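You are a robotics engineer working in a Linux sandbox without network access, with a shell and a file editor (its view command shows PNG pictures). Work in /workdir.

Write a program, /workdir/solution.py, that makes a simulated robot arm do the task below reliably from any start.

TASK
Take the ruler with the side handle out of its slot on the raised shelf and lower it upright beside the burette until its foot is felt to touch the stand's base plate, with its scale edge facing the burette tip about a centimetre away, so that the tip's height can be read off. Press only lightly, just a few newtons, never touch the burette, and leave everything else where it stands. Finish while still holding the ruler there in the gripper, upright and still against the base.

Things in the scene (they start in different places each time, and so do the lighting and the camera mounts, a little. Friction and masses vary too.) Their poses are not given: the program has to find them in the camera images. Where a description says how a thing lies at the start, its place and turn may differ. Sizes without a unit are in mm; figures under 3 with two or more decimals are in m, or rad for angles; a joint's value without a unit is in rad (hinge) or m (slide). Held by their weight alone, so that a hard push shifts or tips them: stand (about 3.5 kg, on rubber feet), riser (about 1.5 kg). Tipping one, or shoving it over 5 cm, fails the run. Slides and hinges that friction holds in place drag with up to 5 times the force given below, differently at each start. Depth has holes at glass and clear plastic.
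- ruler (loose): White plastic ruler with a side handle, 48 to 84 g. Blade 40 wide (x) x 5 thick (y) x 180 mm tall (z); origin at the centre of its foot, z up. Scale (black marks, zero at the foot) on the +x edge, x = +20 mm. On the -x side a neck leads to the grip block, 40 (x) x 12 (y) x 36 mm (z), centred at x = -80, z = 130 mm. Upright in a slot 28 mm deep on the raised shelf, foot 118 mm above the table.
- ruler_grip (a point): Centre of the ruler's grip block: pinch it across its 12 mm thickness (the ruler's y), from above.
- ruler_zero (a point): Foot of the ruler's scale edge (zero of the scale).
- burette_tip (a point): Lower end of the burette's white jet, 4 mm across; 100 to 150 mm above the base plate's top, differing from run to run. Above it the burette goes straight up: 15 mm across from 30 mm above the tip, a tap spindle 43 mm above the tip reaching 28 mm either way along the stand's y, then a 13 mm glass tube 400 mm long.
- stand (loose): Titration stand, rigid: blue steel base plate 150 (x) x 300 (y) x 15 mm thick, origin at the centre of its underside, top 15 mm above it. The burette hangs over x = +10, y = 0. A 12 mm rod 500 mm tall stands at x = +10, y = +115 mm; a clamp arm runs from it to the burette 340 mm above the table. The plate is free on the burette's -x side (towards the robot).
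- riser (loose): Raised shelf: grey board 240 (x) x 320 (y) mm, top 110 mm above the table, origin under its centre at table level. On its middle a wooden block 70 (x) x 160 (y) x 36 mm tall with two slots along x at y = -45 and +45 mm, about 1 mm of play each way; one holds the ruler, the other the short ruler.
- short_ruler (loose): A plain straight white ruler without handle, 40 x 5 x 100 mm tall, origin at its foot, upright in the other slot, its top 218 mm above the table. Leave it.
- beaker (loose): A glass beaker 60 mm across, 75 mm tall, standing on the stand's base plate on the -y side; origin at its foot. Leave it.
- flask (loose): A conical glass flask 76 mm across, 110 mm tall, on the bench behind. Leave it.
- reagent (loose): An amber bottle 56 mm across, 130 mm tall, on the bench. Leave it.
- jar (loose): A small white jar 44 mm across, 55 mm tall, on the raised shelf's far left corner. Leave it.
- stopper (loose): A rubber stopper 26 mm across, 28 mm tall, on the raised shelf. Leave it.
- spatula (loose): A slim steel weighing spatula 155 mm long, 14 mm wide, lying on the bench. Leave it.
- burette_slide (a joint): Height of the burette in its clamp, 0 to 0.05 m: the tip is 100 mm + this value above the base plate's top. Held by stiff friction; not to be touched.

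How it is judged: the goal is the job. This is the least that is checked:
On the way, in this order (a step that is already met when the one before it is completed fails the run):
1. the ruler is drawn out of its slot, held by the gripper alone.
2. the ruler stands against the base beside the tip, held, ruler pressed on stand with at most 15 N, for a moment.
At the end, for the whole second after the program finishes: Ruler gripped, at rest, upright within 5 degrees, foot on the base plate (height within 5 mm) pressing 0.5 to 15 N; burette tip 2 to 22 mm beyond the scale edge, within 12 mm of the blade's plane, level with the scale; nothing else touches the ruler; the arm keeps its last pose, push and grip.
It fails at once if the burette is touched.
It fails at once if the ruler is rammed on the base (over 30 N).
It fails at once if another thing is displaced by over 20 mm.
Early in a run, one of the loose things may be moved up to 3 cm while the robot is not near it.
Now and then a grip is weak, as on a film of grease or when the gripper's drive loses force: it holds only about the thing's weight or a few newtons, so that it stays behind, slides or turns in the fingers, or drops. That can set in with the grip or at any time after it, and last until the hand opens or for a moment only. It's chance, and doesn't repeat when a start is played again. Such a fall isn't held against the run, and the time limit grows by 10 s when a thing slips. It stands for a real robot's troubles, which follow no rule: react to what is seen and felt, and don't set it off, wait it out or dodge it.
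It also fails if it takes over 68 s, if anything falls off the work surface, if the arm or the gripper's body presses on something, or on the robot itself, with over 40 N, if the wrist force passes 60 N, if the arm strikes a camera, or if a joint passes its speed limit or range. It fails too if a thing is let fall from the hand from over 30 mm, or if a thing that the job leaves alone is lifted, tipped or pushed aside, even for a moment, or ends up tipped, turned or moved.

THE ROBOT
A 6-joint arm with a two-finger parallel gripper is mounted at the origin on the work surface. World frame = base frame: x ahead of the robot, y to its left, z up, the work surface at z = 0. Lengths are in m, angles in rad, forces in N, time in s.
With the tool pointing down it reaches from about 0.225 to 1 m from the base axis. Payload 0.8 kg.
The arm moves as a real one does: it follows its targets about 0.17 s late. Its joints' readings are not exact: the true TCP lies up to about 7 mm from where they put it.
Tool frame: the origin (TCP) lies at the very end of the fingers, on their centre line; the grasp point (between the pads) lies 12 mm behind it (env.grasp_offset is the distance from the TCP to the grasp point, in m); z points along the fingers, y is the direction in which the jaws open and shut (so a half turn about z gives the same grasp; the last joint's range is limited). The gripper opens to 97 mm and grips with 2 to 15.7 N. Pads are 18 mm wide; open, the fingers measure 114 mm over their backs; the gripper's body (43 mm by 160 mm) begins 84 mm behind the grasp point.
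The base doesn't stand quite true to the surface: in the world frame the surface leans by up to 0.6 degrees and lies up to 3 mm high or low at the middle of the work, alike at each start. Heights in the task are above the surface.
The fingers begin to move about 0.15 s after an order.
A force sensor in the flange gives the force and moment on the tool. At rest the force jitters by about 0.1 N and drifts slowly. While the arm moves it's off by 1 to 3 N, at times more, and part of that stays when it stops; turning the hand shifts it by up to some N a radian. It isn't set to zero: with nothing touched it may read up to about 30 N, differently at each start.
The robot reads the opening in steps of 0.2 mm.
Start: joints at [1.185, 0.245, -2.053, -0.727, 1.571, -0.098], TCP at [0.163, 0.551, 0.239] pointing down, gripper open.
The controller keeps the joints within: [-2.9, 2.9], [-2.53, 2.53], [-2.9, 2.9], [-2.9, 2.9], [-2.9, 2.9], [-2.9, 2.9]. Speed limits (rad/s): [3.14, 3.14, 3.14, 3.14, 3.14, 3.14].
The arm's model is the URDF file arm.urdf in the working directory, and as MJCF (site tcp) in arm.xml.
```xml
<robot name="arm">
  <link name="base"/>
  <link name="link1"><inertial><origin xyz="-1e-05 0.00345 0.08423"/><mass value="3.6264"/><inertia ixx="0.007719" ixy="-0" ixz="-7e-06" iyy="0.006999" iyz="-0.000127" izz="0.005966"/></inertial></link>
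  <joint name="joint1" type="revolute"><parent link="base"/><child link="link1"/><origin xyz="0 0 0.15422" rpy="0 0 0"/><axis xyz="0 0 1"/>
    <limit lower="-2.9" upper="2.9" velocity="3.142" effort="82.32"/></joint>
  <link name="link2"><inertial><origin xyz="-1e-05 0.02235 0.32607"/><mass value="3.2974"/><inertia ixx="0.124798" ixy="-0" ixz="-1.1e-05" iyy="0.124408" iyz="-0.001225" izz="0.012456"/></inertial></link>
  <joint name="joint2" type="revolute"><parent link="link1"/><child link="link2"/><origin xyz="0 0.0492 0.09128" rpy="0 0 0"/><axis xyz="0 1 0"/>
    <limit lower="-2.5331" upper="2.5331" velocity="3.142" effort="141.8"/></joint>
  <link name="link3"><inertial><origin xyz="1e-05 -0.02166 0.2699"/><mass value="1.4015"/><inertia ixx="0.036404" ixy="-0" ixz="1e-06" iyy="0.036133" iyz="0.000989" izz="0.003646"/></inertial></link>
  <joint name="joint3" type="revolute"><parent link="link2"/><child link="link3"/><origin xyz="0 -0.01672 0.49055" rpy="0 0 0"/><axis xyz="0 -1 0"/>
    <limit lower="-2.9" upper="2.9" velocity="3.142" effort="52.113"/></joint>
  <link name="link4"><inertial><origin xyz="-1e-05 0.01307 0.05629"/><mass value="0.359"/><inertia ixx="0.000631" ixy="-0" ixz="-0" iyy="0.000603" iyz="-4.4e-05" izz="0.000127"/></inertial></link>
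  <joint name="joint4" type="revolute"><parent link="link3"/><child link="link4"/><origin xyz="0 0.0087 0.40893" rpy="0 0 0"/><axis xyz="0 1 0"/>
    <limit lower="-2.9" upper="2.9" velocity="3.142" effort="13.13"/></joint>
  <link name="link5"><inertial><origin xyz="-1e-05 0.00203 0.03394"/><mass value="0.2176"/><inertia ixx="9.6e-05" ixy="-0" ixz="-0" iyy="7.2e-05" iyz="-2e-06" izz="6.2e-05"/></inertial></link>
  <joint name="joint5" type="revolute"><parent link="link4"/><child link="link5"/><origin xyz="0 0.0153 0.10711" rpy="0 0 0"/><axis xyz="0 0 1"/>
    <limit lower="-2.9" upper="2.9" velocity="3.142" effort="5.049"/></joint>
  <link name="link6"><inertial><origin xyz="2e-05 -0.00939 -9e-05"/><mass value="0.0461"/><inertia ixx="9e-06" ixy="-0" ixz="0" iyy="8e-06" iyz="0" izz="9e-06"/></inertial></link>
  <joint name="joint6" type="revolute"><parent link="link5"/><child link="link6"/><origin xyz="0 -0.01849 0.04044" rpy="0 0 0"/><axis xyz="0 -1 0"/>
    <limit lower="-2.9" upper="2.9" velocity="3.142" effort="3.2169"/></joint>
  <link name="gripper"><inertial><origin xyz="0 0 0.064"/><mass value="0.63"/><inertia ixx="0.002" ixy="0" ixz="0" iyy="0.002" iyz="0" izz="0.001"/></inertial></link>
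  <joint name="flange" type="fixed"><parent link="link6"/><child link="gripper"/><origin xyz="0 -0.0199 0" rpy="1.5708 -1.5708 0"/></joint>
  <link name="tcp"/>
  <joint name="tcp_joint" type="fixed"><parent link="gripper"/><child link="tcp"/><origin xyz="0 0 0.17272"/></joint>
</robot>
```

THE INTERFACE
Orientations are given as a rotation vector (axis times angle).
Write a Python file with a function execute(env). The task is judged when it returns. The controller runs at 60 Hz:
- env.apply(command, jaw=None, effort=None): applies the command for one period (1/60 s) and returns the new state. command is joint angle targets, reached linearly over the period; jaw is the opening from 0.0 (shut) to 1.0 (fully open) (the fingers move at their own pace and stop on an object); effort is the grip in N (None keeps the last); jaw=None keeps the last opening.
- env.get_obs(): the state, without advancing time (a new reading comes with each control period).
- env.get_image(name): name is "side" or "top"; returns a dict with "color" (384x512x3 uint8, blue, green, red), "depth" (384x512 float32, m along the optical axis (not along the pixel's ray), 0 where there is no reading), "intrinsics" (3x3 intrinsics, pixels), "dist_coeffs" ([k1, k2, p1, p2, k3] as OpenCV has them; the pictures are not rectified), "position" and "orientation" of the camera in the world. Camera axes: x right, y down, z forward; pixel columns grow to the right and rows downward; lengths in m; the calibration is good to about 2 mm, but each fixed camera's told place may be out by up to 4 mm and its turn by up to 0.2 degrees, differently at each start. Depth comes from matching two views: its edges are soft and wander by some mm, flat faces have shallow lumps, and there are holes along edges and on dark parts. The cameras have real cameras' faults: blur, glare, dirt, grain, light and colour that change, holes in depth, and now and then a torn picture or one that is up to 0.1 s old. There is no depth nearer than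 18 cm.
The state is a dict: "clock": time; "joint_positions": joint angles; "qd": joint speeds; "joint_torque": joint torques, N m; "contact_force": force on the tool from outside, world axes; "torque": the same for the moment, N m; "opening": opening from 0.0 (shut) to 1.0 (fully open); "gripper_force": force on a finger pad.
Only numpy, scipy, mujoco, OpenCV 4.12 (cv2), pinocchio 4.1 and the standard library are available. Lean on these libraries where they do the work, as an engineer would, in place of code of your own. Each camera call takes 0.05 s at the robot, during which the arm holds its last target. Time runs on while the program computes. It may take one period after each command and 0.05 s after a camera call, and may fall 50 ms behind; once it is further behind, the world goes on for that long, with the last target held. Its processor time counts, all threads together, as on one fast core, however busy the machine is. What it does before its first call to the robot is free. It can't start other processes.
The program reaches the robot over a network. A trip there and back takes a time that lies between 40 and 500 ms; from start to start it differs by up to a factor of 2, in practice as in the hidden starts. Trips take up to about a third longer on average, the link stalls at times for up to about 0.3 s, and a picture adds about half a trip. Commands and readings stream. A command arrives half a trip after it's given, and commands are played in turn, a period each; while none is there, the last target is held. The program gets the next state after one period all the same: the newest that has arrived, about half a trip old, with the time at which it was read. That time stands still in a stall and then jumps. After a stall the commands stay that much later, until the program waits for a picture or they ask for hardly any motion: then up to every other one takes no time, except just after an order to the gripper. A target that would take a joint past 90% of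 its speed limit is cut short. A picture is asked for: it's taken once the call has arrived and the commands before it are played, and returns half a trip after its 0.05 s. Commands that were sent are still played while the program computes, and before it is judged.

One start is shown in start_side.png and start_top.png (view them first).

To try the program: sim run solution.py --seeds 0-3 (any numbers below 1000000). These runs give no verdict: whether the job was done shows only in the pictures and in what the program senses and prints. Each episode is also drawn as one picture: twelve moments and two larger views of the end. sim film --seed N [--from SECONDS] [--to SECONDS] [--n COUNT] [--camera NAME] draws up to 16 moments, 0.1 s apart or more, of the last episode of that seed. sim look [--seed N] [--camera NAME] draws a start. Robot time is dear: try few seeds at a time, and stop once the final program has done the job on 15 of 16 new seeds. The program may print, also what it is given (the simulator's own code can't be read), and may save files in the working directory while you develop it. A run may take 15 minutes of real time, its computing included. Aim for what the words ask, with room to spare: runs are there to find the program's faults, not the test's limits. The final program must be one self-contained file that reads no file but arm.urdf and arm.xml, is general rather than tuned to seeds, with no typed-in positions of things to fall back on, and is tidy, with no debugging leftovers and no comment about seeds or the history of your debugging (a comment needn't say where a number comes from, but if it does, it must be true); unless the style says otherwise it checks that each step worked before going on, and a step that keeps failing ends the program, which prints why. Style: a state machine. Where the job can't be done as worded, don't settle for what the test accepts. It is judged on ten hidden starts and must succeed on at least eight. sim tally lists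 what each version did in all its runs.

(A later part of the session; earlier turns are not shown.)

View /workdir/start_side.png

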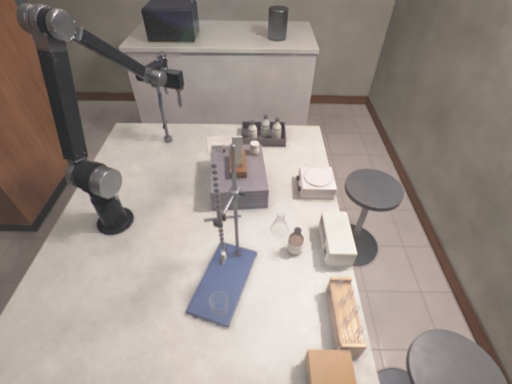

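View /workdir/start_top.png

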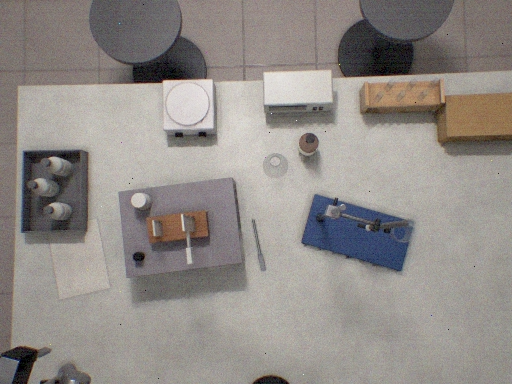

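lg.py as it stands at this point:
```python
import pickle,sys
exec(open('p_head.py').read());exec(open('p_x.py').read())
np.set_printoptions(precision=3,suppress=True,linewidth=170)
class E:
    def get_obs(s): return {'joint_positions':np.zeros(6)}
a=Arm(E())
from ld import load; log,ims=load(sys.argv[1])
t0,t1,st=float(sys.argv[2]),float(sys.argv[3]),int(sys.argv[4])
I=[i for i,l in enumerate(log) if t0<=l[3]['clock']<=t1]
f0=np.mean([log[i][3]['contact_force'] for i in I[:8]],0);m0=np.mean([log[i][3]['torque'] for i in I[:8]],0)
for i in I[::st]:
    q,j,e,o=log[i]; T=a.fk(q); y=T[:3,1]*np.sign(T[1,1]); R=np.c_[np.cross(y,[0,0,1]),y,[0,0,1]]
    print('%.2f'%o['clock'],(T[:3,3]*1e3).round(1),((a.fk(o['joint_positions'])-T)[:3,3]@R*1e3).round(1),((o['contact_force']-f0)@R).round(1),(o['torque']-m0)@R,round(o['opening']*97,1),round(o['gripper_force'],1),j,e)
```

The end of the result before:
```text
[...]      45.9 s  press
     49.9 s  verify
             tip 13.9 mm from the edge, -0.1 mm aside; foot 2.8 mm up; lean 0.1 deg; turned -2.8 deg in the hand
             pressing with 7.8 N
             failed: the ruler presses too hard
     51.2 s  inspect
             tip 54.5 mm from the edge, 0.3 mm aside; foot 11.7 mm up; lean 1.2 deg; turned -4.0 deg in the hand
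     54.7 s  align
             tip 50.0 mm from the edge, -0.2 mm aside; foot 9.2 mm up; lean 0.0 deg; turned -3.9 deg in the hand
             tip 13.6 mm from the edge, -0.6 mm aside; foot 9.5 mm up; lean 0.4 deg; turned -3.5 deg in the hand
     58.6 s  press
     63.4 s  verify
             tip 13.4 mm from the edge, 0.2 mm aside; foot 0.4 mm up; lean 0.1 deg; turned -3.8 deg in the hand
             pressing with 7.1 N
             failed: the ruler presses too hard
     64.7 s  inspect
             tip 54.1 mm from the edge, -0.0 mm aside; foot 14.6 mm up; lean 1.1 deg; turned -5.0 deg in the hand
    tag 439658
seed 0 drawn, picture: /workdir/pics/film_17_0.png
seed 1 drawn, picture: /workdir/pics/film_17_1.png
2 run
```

```bash
cd /workdir; python3 lg.py 439658 18.3 25.5 4 | tail -48; echo;python3 lg.py 454600 17.3 25.5 4 | tail -32
```

```text
21.26 [ 391.1 -247.8  130.5] [ 0.  -0.   0.5] [ 0.3 -0.6  0.2] [-0.006  0.001 -0.005] 12.0 15.7 0.0 15.7
21.32 [ 391.1 -247.8  130.3] [ 0.  -0.   0.5] [ 0.3 -0.5  0.3] [ 0.002 -0.001 -0.007] 12.0 15.7 0.0 15.7
21.39 [ 391.1 -247.8  130.2] [0.  0.  0.5] [ 0.2 -0.5  0.4] [-0.006 -0.007 -0.007] 12.0 15.7 0.0 15.7
21.46 [ 391.1 -247.8  130.1] [0.  0.  0.5] [ 0.1 -0.3  0.5] [-0.01  -0.007 -0.002] 12.0 15.7 0.0 15.7
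21.52 [ 391.1 -247.8  129.9] [0.  0.  0.5] [ 0.3 -0.4  0.4] [-0.004 -0.015 -0.003] 12.0 15.7 0.0 15.7
21.58 [ 391.1 -247.8  129.8] [0.  0.  0.5] [ 0.4 -0.5  0.4] [-0.003 -0.008 -0.011] 12.0 15.7 0.0 15.7
21.66 [ 391.1 -247.8  129.7] [0.  0.  0.5] [ 0.3 -0.4  0.4] [-0.003 -0.006 -0.006] 12.0 15.7 0.0 15.7
21.73 [ 391.1 -247.8  129.5] [0.  0.  0.5] [ 0.1 -0.6  0.6] [-0.001 -0.002 -0.005] 12.0 15.7 0.0 15.7
21.79 [ 391.1 -247.8  129.4] [0.  0.  0.5] [ 0.5 -0.2  0.4] [-0.011 -0.009 -0.008] 12.0 15.7 0.0 15.7
21.85 [ 391.1 -247.8  129.3] [0.  0.  0.5] [ 0.4 -0.4  0.6] [-0.01  -0.008 -0.001] 12.0 15.7 0.0 15.7
21.93 [ 391.1 -247.8  129.1] [0.  0.  0.5] [ 0.2 -0.5  0.3] [-0.005 -0.008 -0.003] 12.0 15.7 0.0 15.7
21.99 [ 391.1 -247.8  129. ] [ 0.1 -0.   0.5] [ 0.1 -0.4  1. ] [ 0.019 -0.008  0.001] 12.0 15.7 0.0 15.7
22.06 [ 391.1 -247.8  128.9] [ 0.1 -0.1  0.6] [-0.  -0.2  1.2] [ 0.032 -0.012  0.001] 12.0 15.7 0.0 15.7
22.12 [ 391.1 -247.8  129.1] [ 0.2 -0.2  0.3] [-0.1 -0.2  1.7] [ 0.045 -0.009  0.006] 12.0 15.7 0.0 15.7
22.19 [ 391.1 -247.8  129.1] [ 0.2 -0.2  0.3] [-0.  -0.1  2.3] [ 0.056 -0.011  0.007] 12.0 15.7 0.0 15.7
22.26 [ 391.1 -247.8  129.1] [ 0.3 -0.3  0.3] [-0.1  0.   2.7] [ 0.064 -0.002  0.011] 12.0 15.7 0.0 15.7
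22.32 [ 391.1 -247.8  129.1] [ 0.3 -0.3  0.3] [-0.2  0.1  2.5] [ 0.061 -0.003  0.011] 12.0 15.7 0.0 15.7
22.38 [ 391.1 -247.8  129.1] [ 0.3 -0.3  0.3] [-0.3 -0.4  2.8] [ 0.06  -0.007  0.005] 12.0 15.7 0.0 15.7
22.46 [ 391.1 -247.8  129.1] [ 0.3 -0.3  0.3] [-0.2 -0.3  2.7] [ 0.063 -0.005  0.01 ] 12.0 15.7 0.0 15.7
22.52 [ 391.1 -247.8  129.1] [ 0.3 -0.3  0.3] [-0.4 -0.3  2.7] [ 0.066 -0.007  0.006] 12.0 15.7 0.0 15.7
22.59 [ 391.1 -247.8  129.1] [ 0.3 -0.3  0.3] [-0.2 -0.1  2.9] [ 0.062 -0.002  0.012] 12.0 15.7 0.0 15.7
22.66 [ 391.1 -247.8  129.1] [ 0.3 -0.3  0.3] [-0.2 -0.1  2.8] [ 0.064 -0.011  0.013] 12.0 15.7 0.0 15.7
22.73 [ 391.1 -247.8  129. ] [ 0.3 -0.3  0.4] [-0.1 -0.1  2.7] [ 0.069 -0.002  0.007] 12.0 15.7 0.0 15.7
22.79 [ 391.1 -247.8  129. ] [ 0.3 -0.3  0.4] [-0.1 -0.2  2.8] [ 0.068 -0.004  0.01 ] 12.0 15.7 0.0 15.7
22.86 [ 391.1 -247.8  129. ] [ 0.3 -0.3  0.4] [-0.2 -0.   2.9] [0.062 0.    0.008] 12.0 15.7 0.0 15.7
22.93 [ 391.1 -247.8  129. ] [ 0.3 -0.3  0.4] [-0.  -0.4  2.8] [ 0.054 -0.01   0.011] 12.0 15.7 0.0 15.7
22.98 [ 391.1 -247.8  129. ] [ 0.1 -0.1  0.3] [-0.3 -0.6  3.9] [-0.064 -0.05  -0.017] 12.0 15.7 0.0 15.7
23.06 [ 391.1 -247.8  129. ] [ 0.1 -0.1  0.3] [-0.4 -0.5  3.9] [-0.077 -0.059 -0.019] 12.0 15.7 0.0 15.7
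23.12 [ 391.1 -247.8  129. ] [ 0.1 -0.1  0.3] [-0.2 -0.6  4. ] [-0.073 -0.055 -0.027] 12.0 15.7 0.0 15.7
23.19 [ 391.1 -247.8  129. ] [ 0.1 -0.1  0.3] [-0.3 -0.6  3.9] [-0.079 -0.056 -0.019] 12.0 15.7 0.0 15.7
23.26 [ 391.1 -247.8  129. ] [ 0.1 -0.1  0.3] [-0.1 -0.6  3.8] [-0.071 -0.055 -0.02 ] 12.0 15.7 0.0 15.7
23.32 [ 391.1 -247.8  129. ] [ 0.1 -0.1  0.3] [-0.5 -0.6  3.8] [-0.077 -0.06  -0.021] 12.0 15.7 0.0 15.7
24.47 [ 391.1 -247.8  129. ] [ 0.1 -0.2  0.1] [-1.5 -0.3  7.5] [-0.027  0.058 -0.004] 12.0 15.7 0.0 15.7
24.53 [ 391.1 -247.8  129. ] [ 0.1 -0.2  0.1] [-1.5 -0.3  7.4] [-0.026  0.058 -0.007] 12.0 15.7 0.0 15.7
24.60 [ 391.1 -247.8  129. ] [ 0.1 -0.2  0.1] [-1.4 -0.3  7.3] [-0.025  0.062  0.   ] 12.0 15.7 0.0 15.7
24.67 [ 391.1 -247.8  129.2] [ 0.1 -0.2 -0.2] [-1.3 -0.4  7.5] [-0.027  0.062 -0.008] 12.0 15.7 0.0 15.7
24.73 [ 391.1 -247.8  130.5] [ 0.1 -0.2 -1.5] [-1.2 -0.3  7.3] [-0.025  0.061 -0.003] 12.0 15.7 0.0 15.7
24.79 [ 391.2 -247.8  133. ] [ 0.1 -0.2 -3.9] [-1.3 -0.3  7.4] [-0.027  0.06  -0.002] 12.0 15.7 0.0 15.7
24.86 [ 391.2 -247.8  135.9] [ 0.1 -0.2 -6.8] [-1.3 -0.5  7.5] [-0.028  0.064 -0.007] 12.0 15.7 0.0 15.7
24.93 [ 391.2 -247.9  138.4] [-0.2  0.1 -9.6] [-0.6 -0.9  6.3] [-0.196 -0.016 -0.05 ] 12.0 15.7 0.0 15.7
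25.00 [ 391.2 -247.9  139.9] [ -1.    1.3 -11.9] [ 1.  -1.3  3.3] [-0.2   -0.282 -0.048] 12.0 15.7 0.0 15.7
25.07 [ 391.2 -247.9  140.3] [ -2.1   2.7 -11.6] [ 0.7 -0.7  0.2] [-0.027 -0.032 -0.004] 12.0 15.7 0.0 15.7
25.12 [ 391.2 -247.9  140.3] [-2.7  3.4 -9.9] [ 0.8 -0.3 -0.2] [-0.011  0.011 -0.004] 12.0 15.7 0.0 15.7
25.20 [ 391.2 -247.9  140.3] [-3.   3.8 -7.1] [ 0.5 -0.2  0. ] [-0.005  0.001 -0.006] 12.0 15.7 0.0 15.7
25.27 [ 391.2 -247.9  140.3] [-2.6  3.3 -4.9] [ 0.5 -0.2 -0. ] [0.001 0.006 0.006] 12.0 15.7 0.0 15.7
25.33 [ 391.2 -247.9  140.3] [-1.8  2.3 -3.1] [ 0.5 -0.1 -0.2] [-0.011  0.001  0.006] 12.0 15.7 0.0 15.7
25.40 [ 391.2 -247.9  140.3] [-1.2  1.5 -2. ] [ 0.2 -0.1 -0.2] [-0.01   0.001 -0.   ] 12.0 15.7 0.0 15.7
25.47 [ 391.2 -247.9  140.3] [-0.8  1.1 -1.3] [ 0.1 -0.1 -0.3] [-0.007  0.001  0.006] 12.0 15.7 0.0 15.7

20.23 [ 438.6 -301.   132.9] [ 0.2 -0.   0.6] [0.3 0.  1. ] [ 0.016 -0.025 -0.003] 12.0 15.7 0.0 15.7
20.30 [ 438.6 -301.   132.7] [ 0.2 -0.1  0.6] [0.2 0.  1.5] [ 0.017 -0.029  0.   ] 12.0 15.7 0.0 15.7
20.36 [ 438.6 -301.   133. ] [ 0.3 -0.1  0.3] [-0.   0.1  1.7] [ 0.016 -0.027  0.001] 12.0 15.7 0.0 15.7
20.43 [ 438.6 -301.   133. ] [ 0.3 -0.1  0.3] [ 0.3 -0.   2. ] [ 0.019 -0.045  0.001] 12.0 15.7 0.0 15.7
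20.50 [ 438.6 -301.   133. ] [ 0.3 -0.1  0.2] [0.2 0.1 2.1] [ 0.015 -0.044  0.001] 12.0 15.7 0.0 15.7
20.57 [ 438.6 -301.   133. ] [ 0.3 -0.1  0.2] [0.  0.  2.1] [ 0.018 -0.037 -0.002] 12.0 15.7 0.0 15.7
20.63 [ 438.6 -301.   133. ] [ 0.3 -0.1  0.2] [ 0.2 -0.   2. ] [ 0.021 -0.039 -0.005] 12.0 15.7 0.0 15.7
20.70 [ 438.6 -301.   133. ] [ 0.3 -0.1  0.2] [0.1 0.1 2. ] [ 0.016 -0.043  0.   ] 12.0 15.7 0.0 15.7
20.77 [ 438.6 -301.   133. ] [ 0.3 -0.1  0.2] [0.1 0.1 2.2] [ 0.019 -0.035 -0.006] 12.0 15.7 0.0 15.7
20.83 [ 438.6 -301.   133. ] [ 0.3 -0.1  0.2] [ 0.1 -0.   2.4] [ 0.02  -0.045 -0.006] 12.0 15.7 0.0 15.7
20.90 [ 438.6 -301.   132.9] [ 0.3 -0.1  0.4] [0.2 0.1 2.1] [ 0.018 -0.039  0.001] 12.0 15.7 0.0 15.7
20.97 [ 438.6 -301.   132.9] [ 0.3 -0.1  0.3] [0.1 0.  2. ] [ 0.022 -0.04   0.001] 12.0 15.7 0.0 15.7
21.03 [ 438.6 -301.   132.9] [ 0.3 -0.1  0.4] [0.1 0.1 2.1] [ 0.023 -0.037 -0.003] 12.0 15.7 0.0 15.7
21.10 [ 438.6 -301.   132.9] [ 0.3 -0.1  0.3] [-0.   0.1  2.2] [ 0.018 -0.047 -0.002] 12.0 15.7 0.0 15.7
21.17 [ 438.6 -301.   132.9] [ 0.3 -0.1  0.3] [0.  0.1 2.1] [ 0.021 -0.041 -0.004] 12.0 15.7 0.0 15.7
21.23 [ 438.6 -301.   132.9] [ 0.2 -0.1  0.3] [0.8 0.  1.9] [-0.005 -0.136 -0.006] 12.0 15.7 0.0 15.7
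21.30 [ 438.6 -301.   132.9] [ 0.1 -0.   0.2] [0.8 0.1 2.2] [-0.037 -0.263 -0.013] 12.0 15.7 0.0 15.7
21.37 [ 438.6 -301.   132.9] [ 0.1 -0.   0.2] [ 0.8 -0.1  2.2] [-0.039 -0.268 -0.015] 12.0 15.7 0.0 15.7
21.43 [ 438.6 -301.   132.9] [ 0.1 -0.   0.2] [ 0.9 -0.2  2.2] [-0.036 -0.264 -0.018] 12.0 15.7 0.0 15.7
21.50 [ 438.6 -301.   132.8] [ 0.1 -0.   0.3] [ 0.8 -0.1  2.2] [-0.033 -0.268 -0.012] 12.0 15.7 0.0 15.7
21.57 [ 438.6 -301.   132.8] [ 0.1 -0.   0.3] [1.  0.1 2.2] [-0.039 -0.268 -0.013] 12.0 15.7 0.0 15.7
21.63 [ 438.6 -301.   132.8] [ 0.1 -0.   0.3] [ 0.9 -0.2  2.2] [-0.032 -0.27  -0.016] 12.0 15.7 0.0 15.7
21.69 [ 438.6 -301.   132.8] [ 0.1 -0.   0.2] [-0.8  0.1  5.7] [-0.003 -0.004 -0.007] 12.0 15.7 0.0 15.7
21.77 [ 438.6 -301.   132.8] [ 0.1 -0.1  0.2] [-0.9  0.2  6.4] [-0.002  0.026 -0.006] 12.0 15.7 0.0 15.7
21.83 [ 438.6 -301.   132.8] [ 0.1 -0.1  0.2] [-1.1  0.1  6.4] [-0.001  0.024 -0.013] 12.0 15.7 0.0 15.7
21.90 [ 438.6 -301.   132.8] [ 0.1 -0.   0.2] [-1.1  0.1  6.4] [ 0.004  0.024 -0.007] 12.0 15.7 0.0 15.7
21.97 [ 438.6 -301.   132.8] [ 0.1 -0.1  0.2] [-0.9  0.   6.5] [ 0.     0.023 -0.005] 12.0 15.7 0.0 15.7
22.03 [ 438.6 -301.   132.8] [ 0.1 -0.   0.2] [-0.9  0.1  6.5] [ 0.001  0.017 -0.008] 12.0 15.7 0.0 15.7
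22.10 [ 438.6 -301.   132.8] [ 0.1 -0.1  0.2] [-1.1  0.1  6.6] [-0.001  0.022 -0.009] 12.0 15.7 0.0 15.7
23.12 [ 438.6 -301.   132.8] [ 0.1 -0.1  0.2] [-0.9  0.1  6.4] [ 0.004  0.02  -0.005] 12.0 15.7 0.0 15.7
23.30 [ 438.6 -301.   132.8] [ 0.1 -0.1  0.2] [-1.   0.2  6.4] [-0.001  0.028 -0.009] 12.0 15.7 0.0 15.7
23.37 [ 438.6 -301.   132.8] [ 0.1 -0.1  0.2] [-0.9  0.1  6.6] [-0.002  0.021 -0.01 ] 12.0 15.7 0.0 15.7
```

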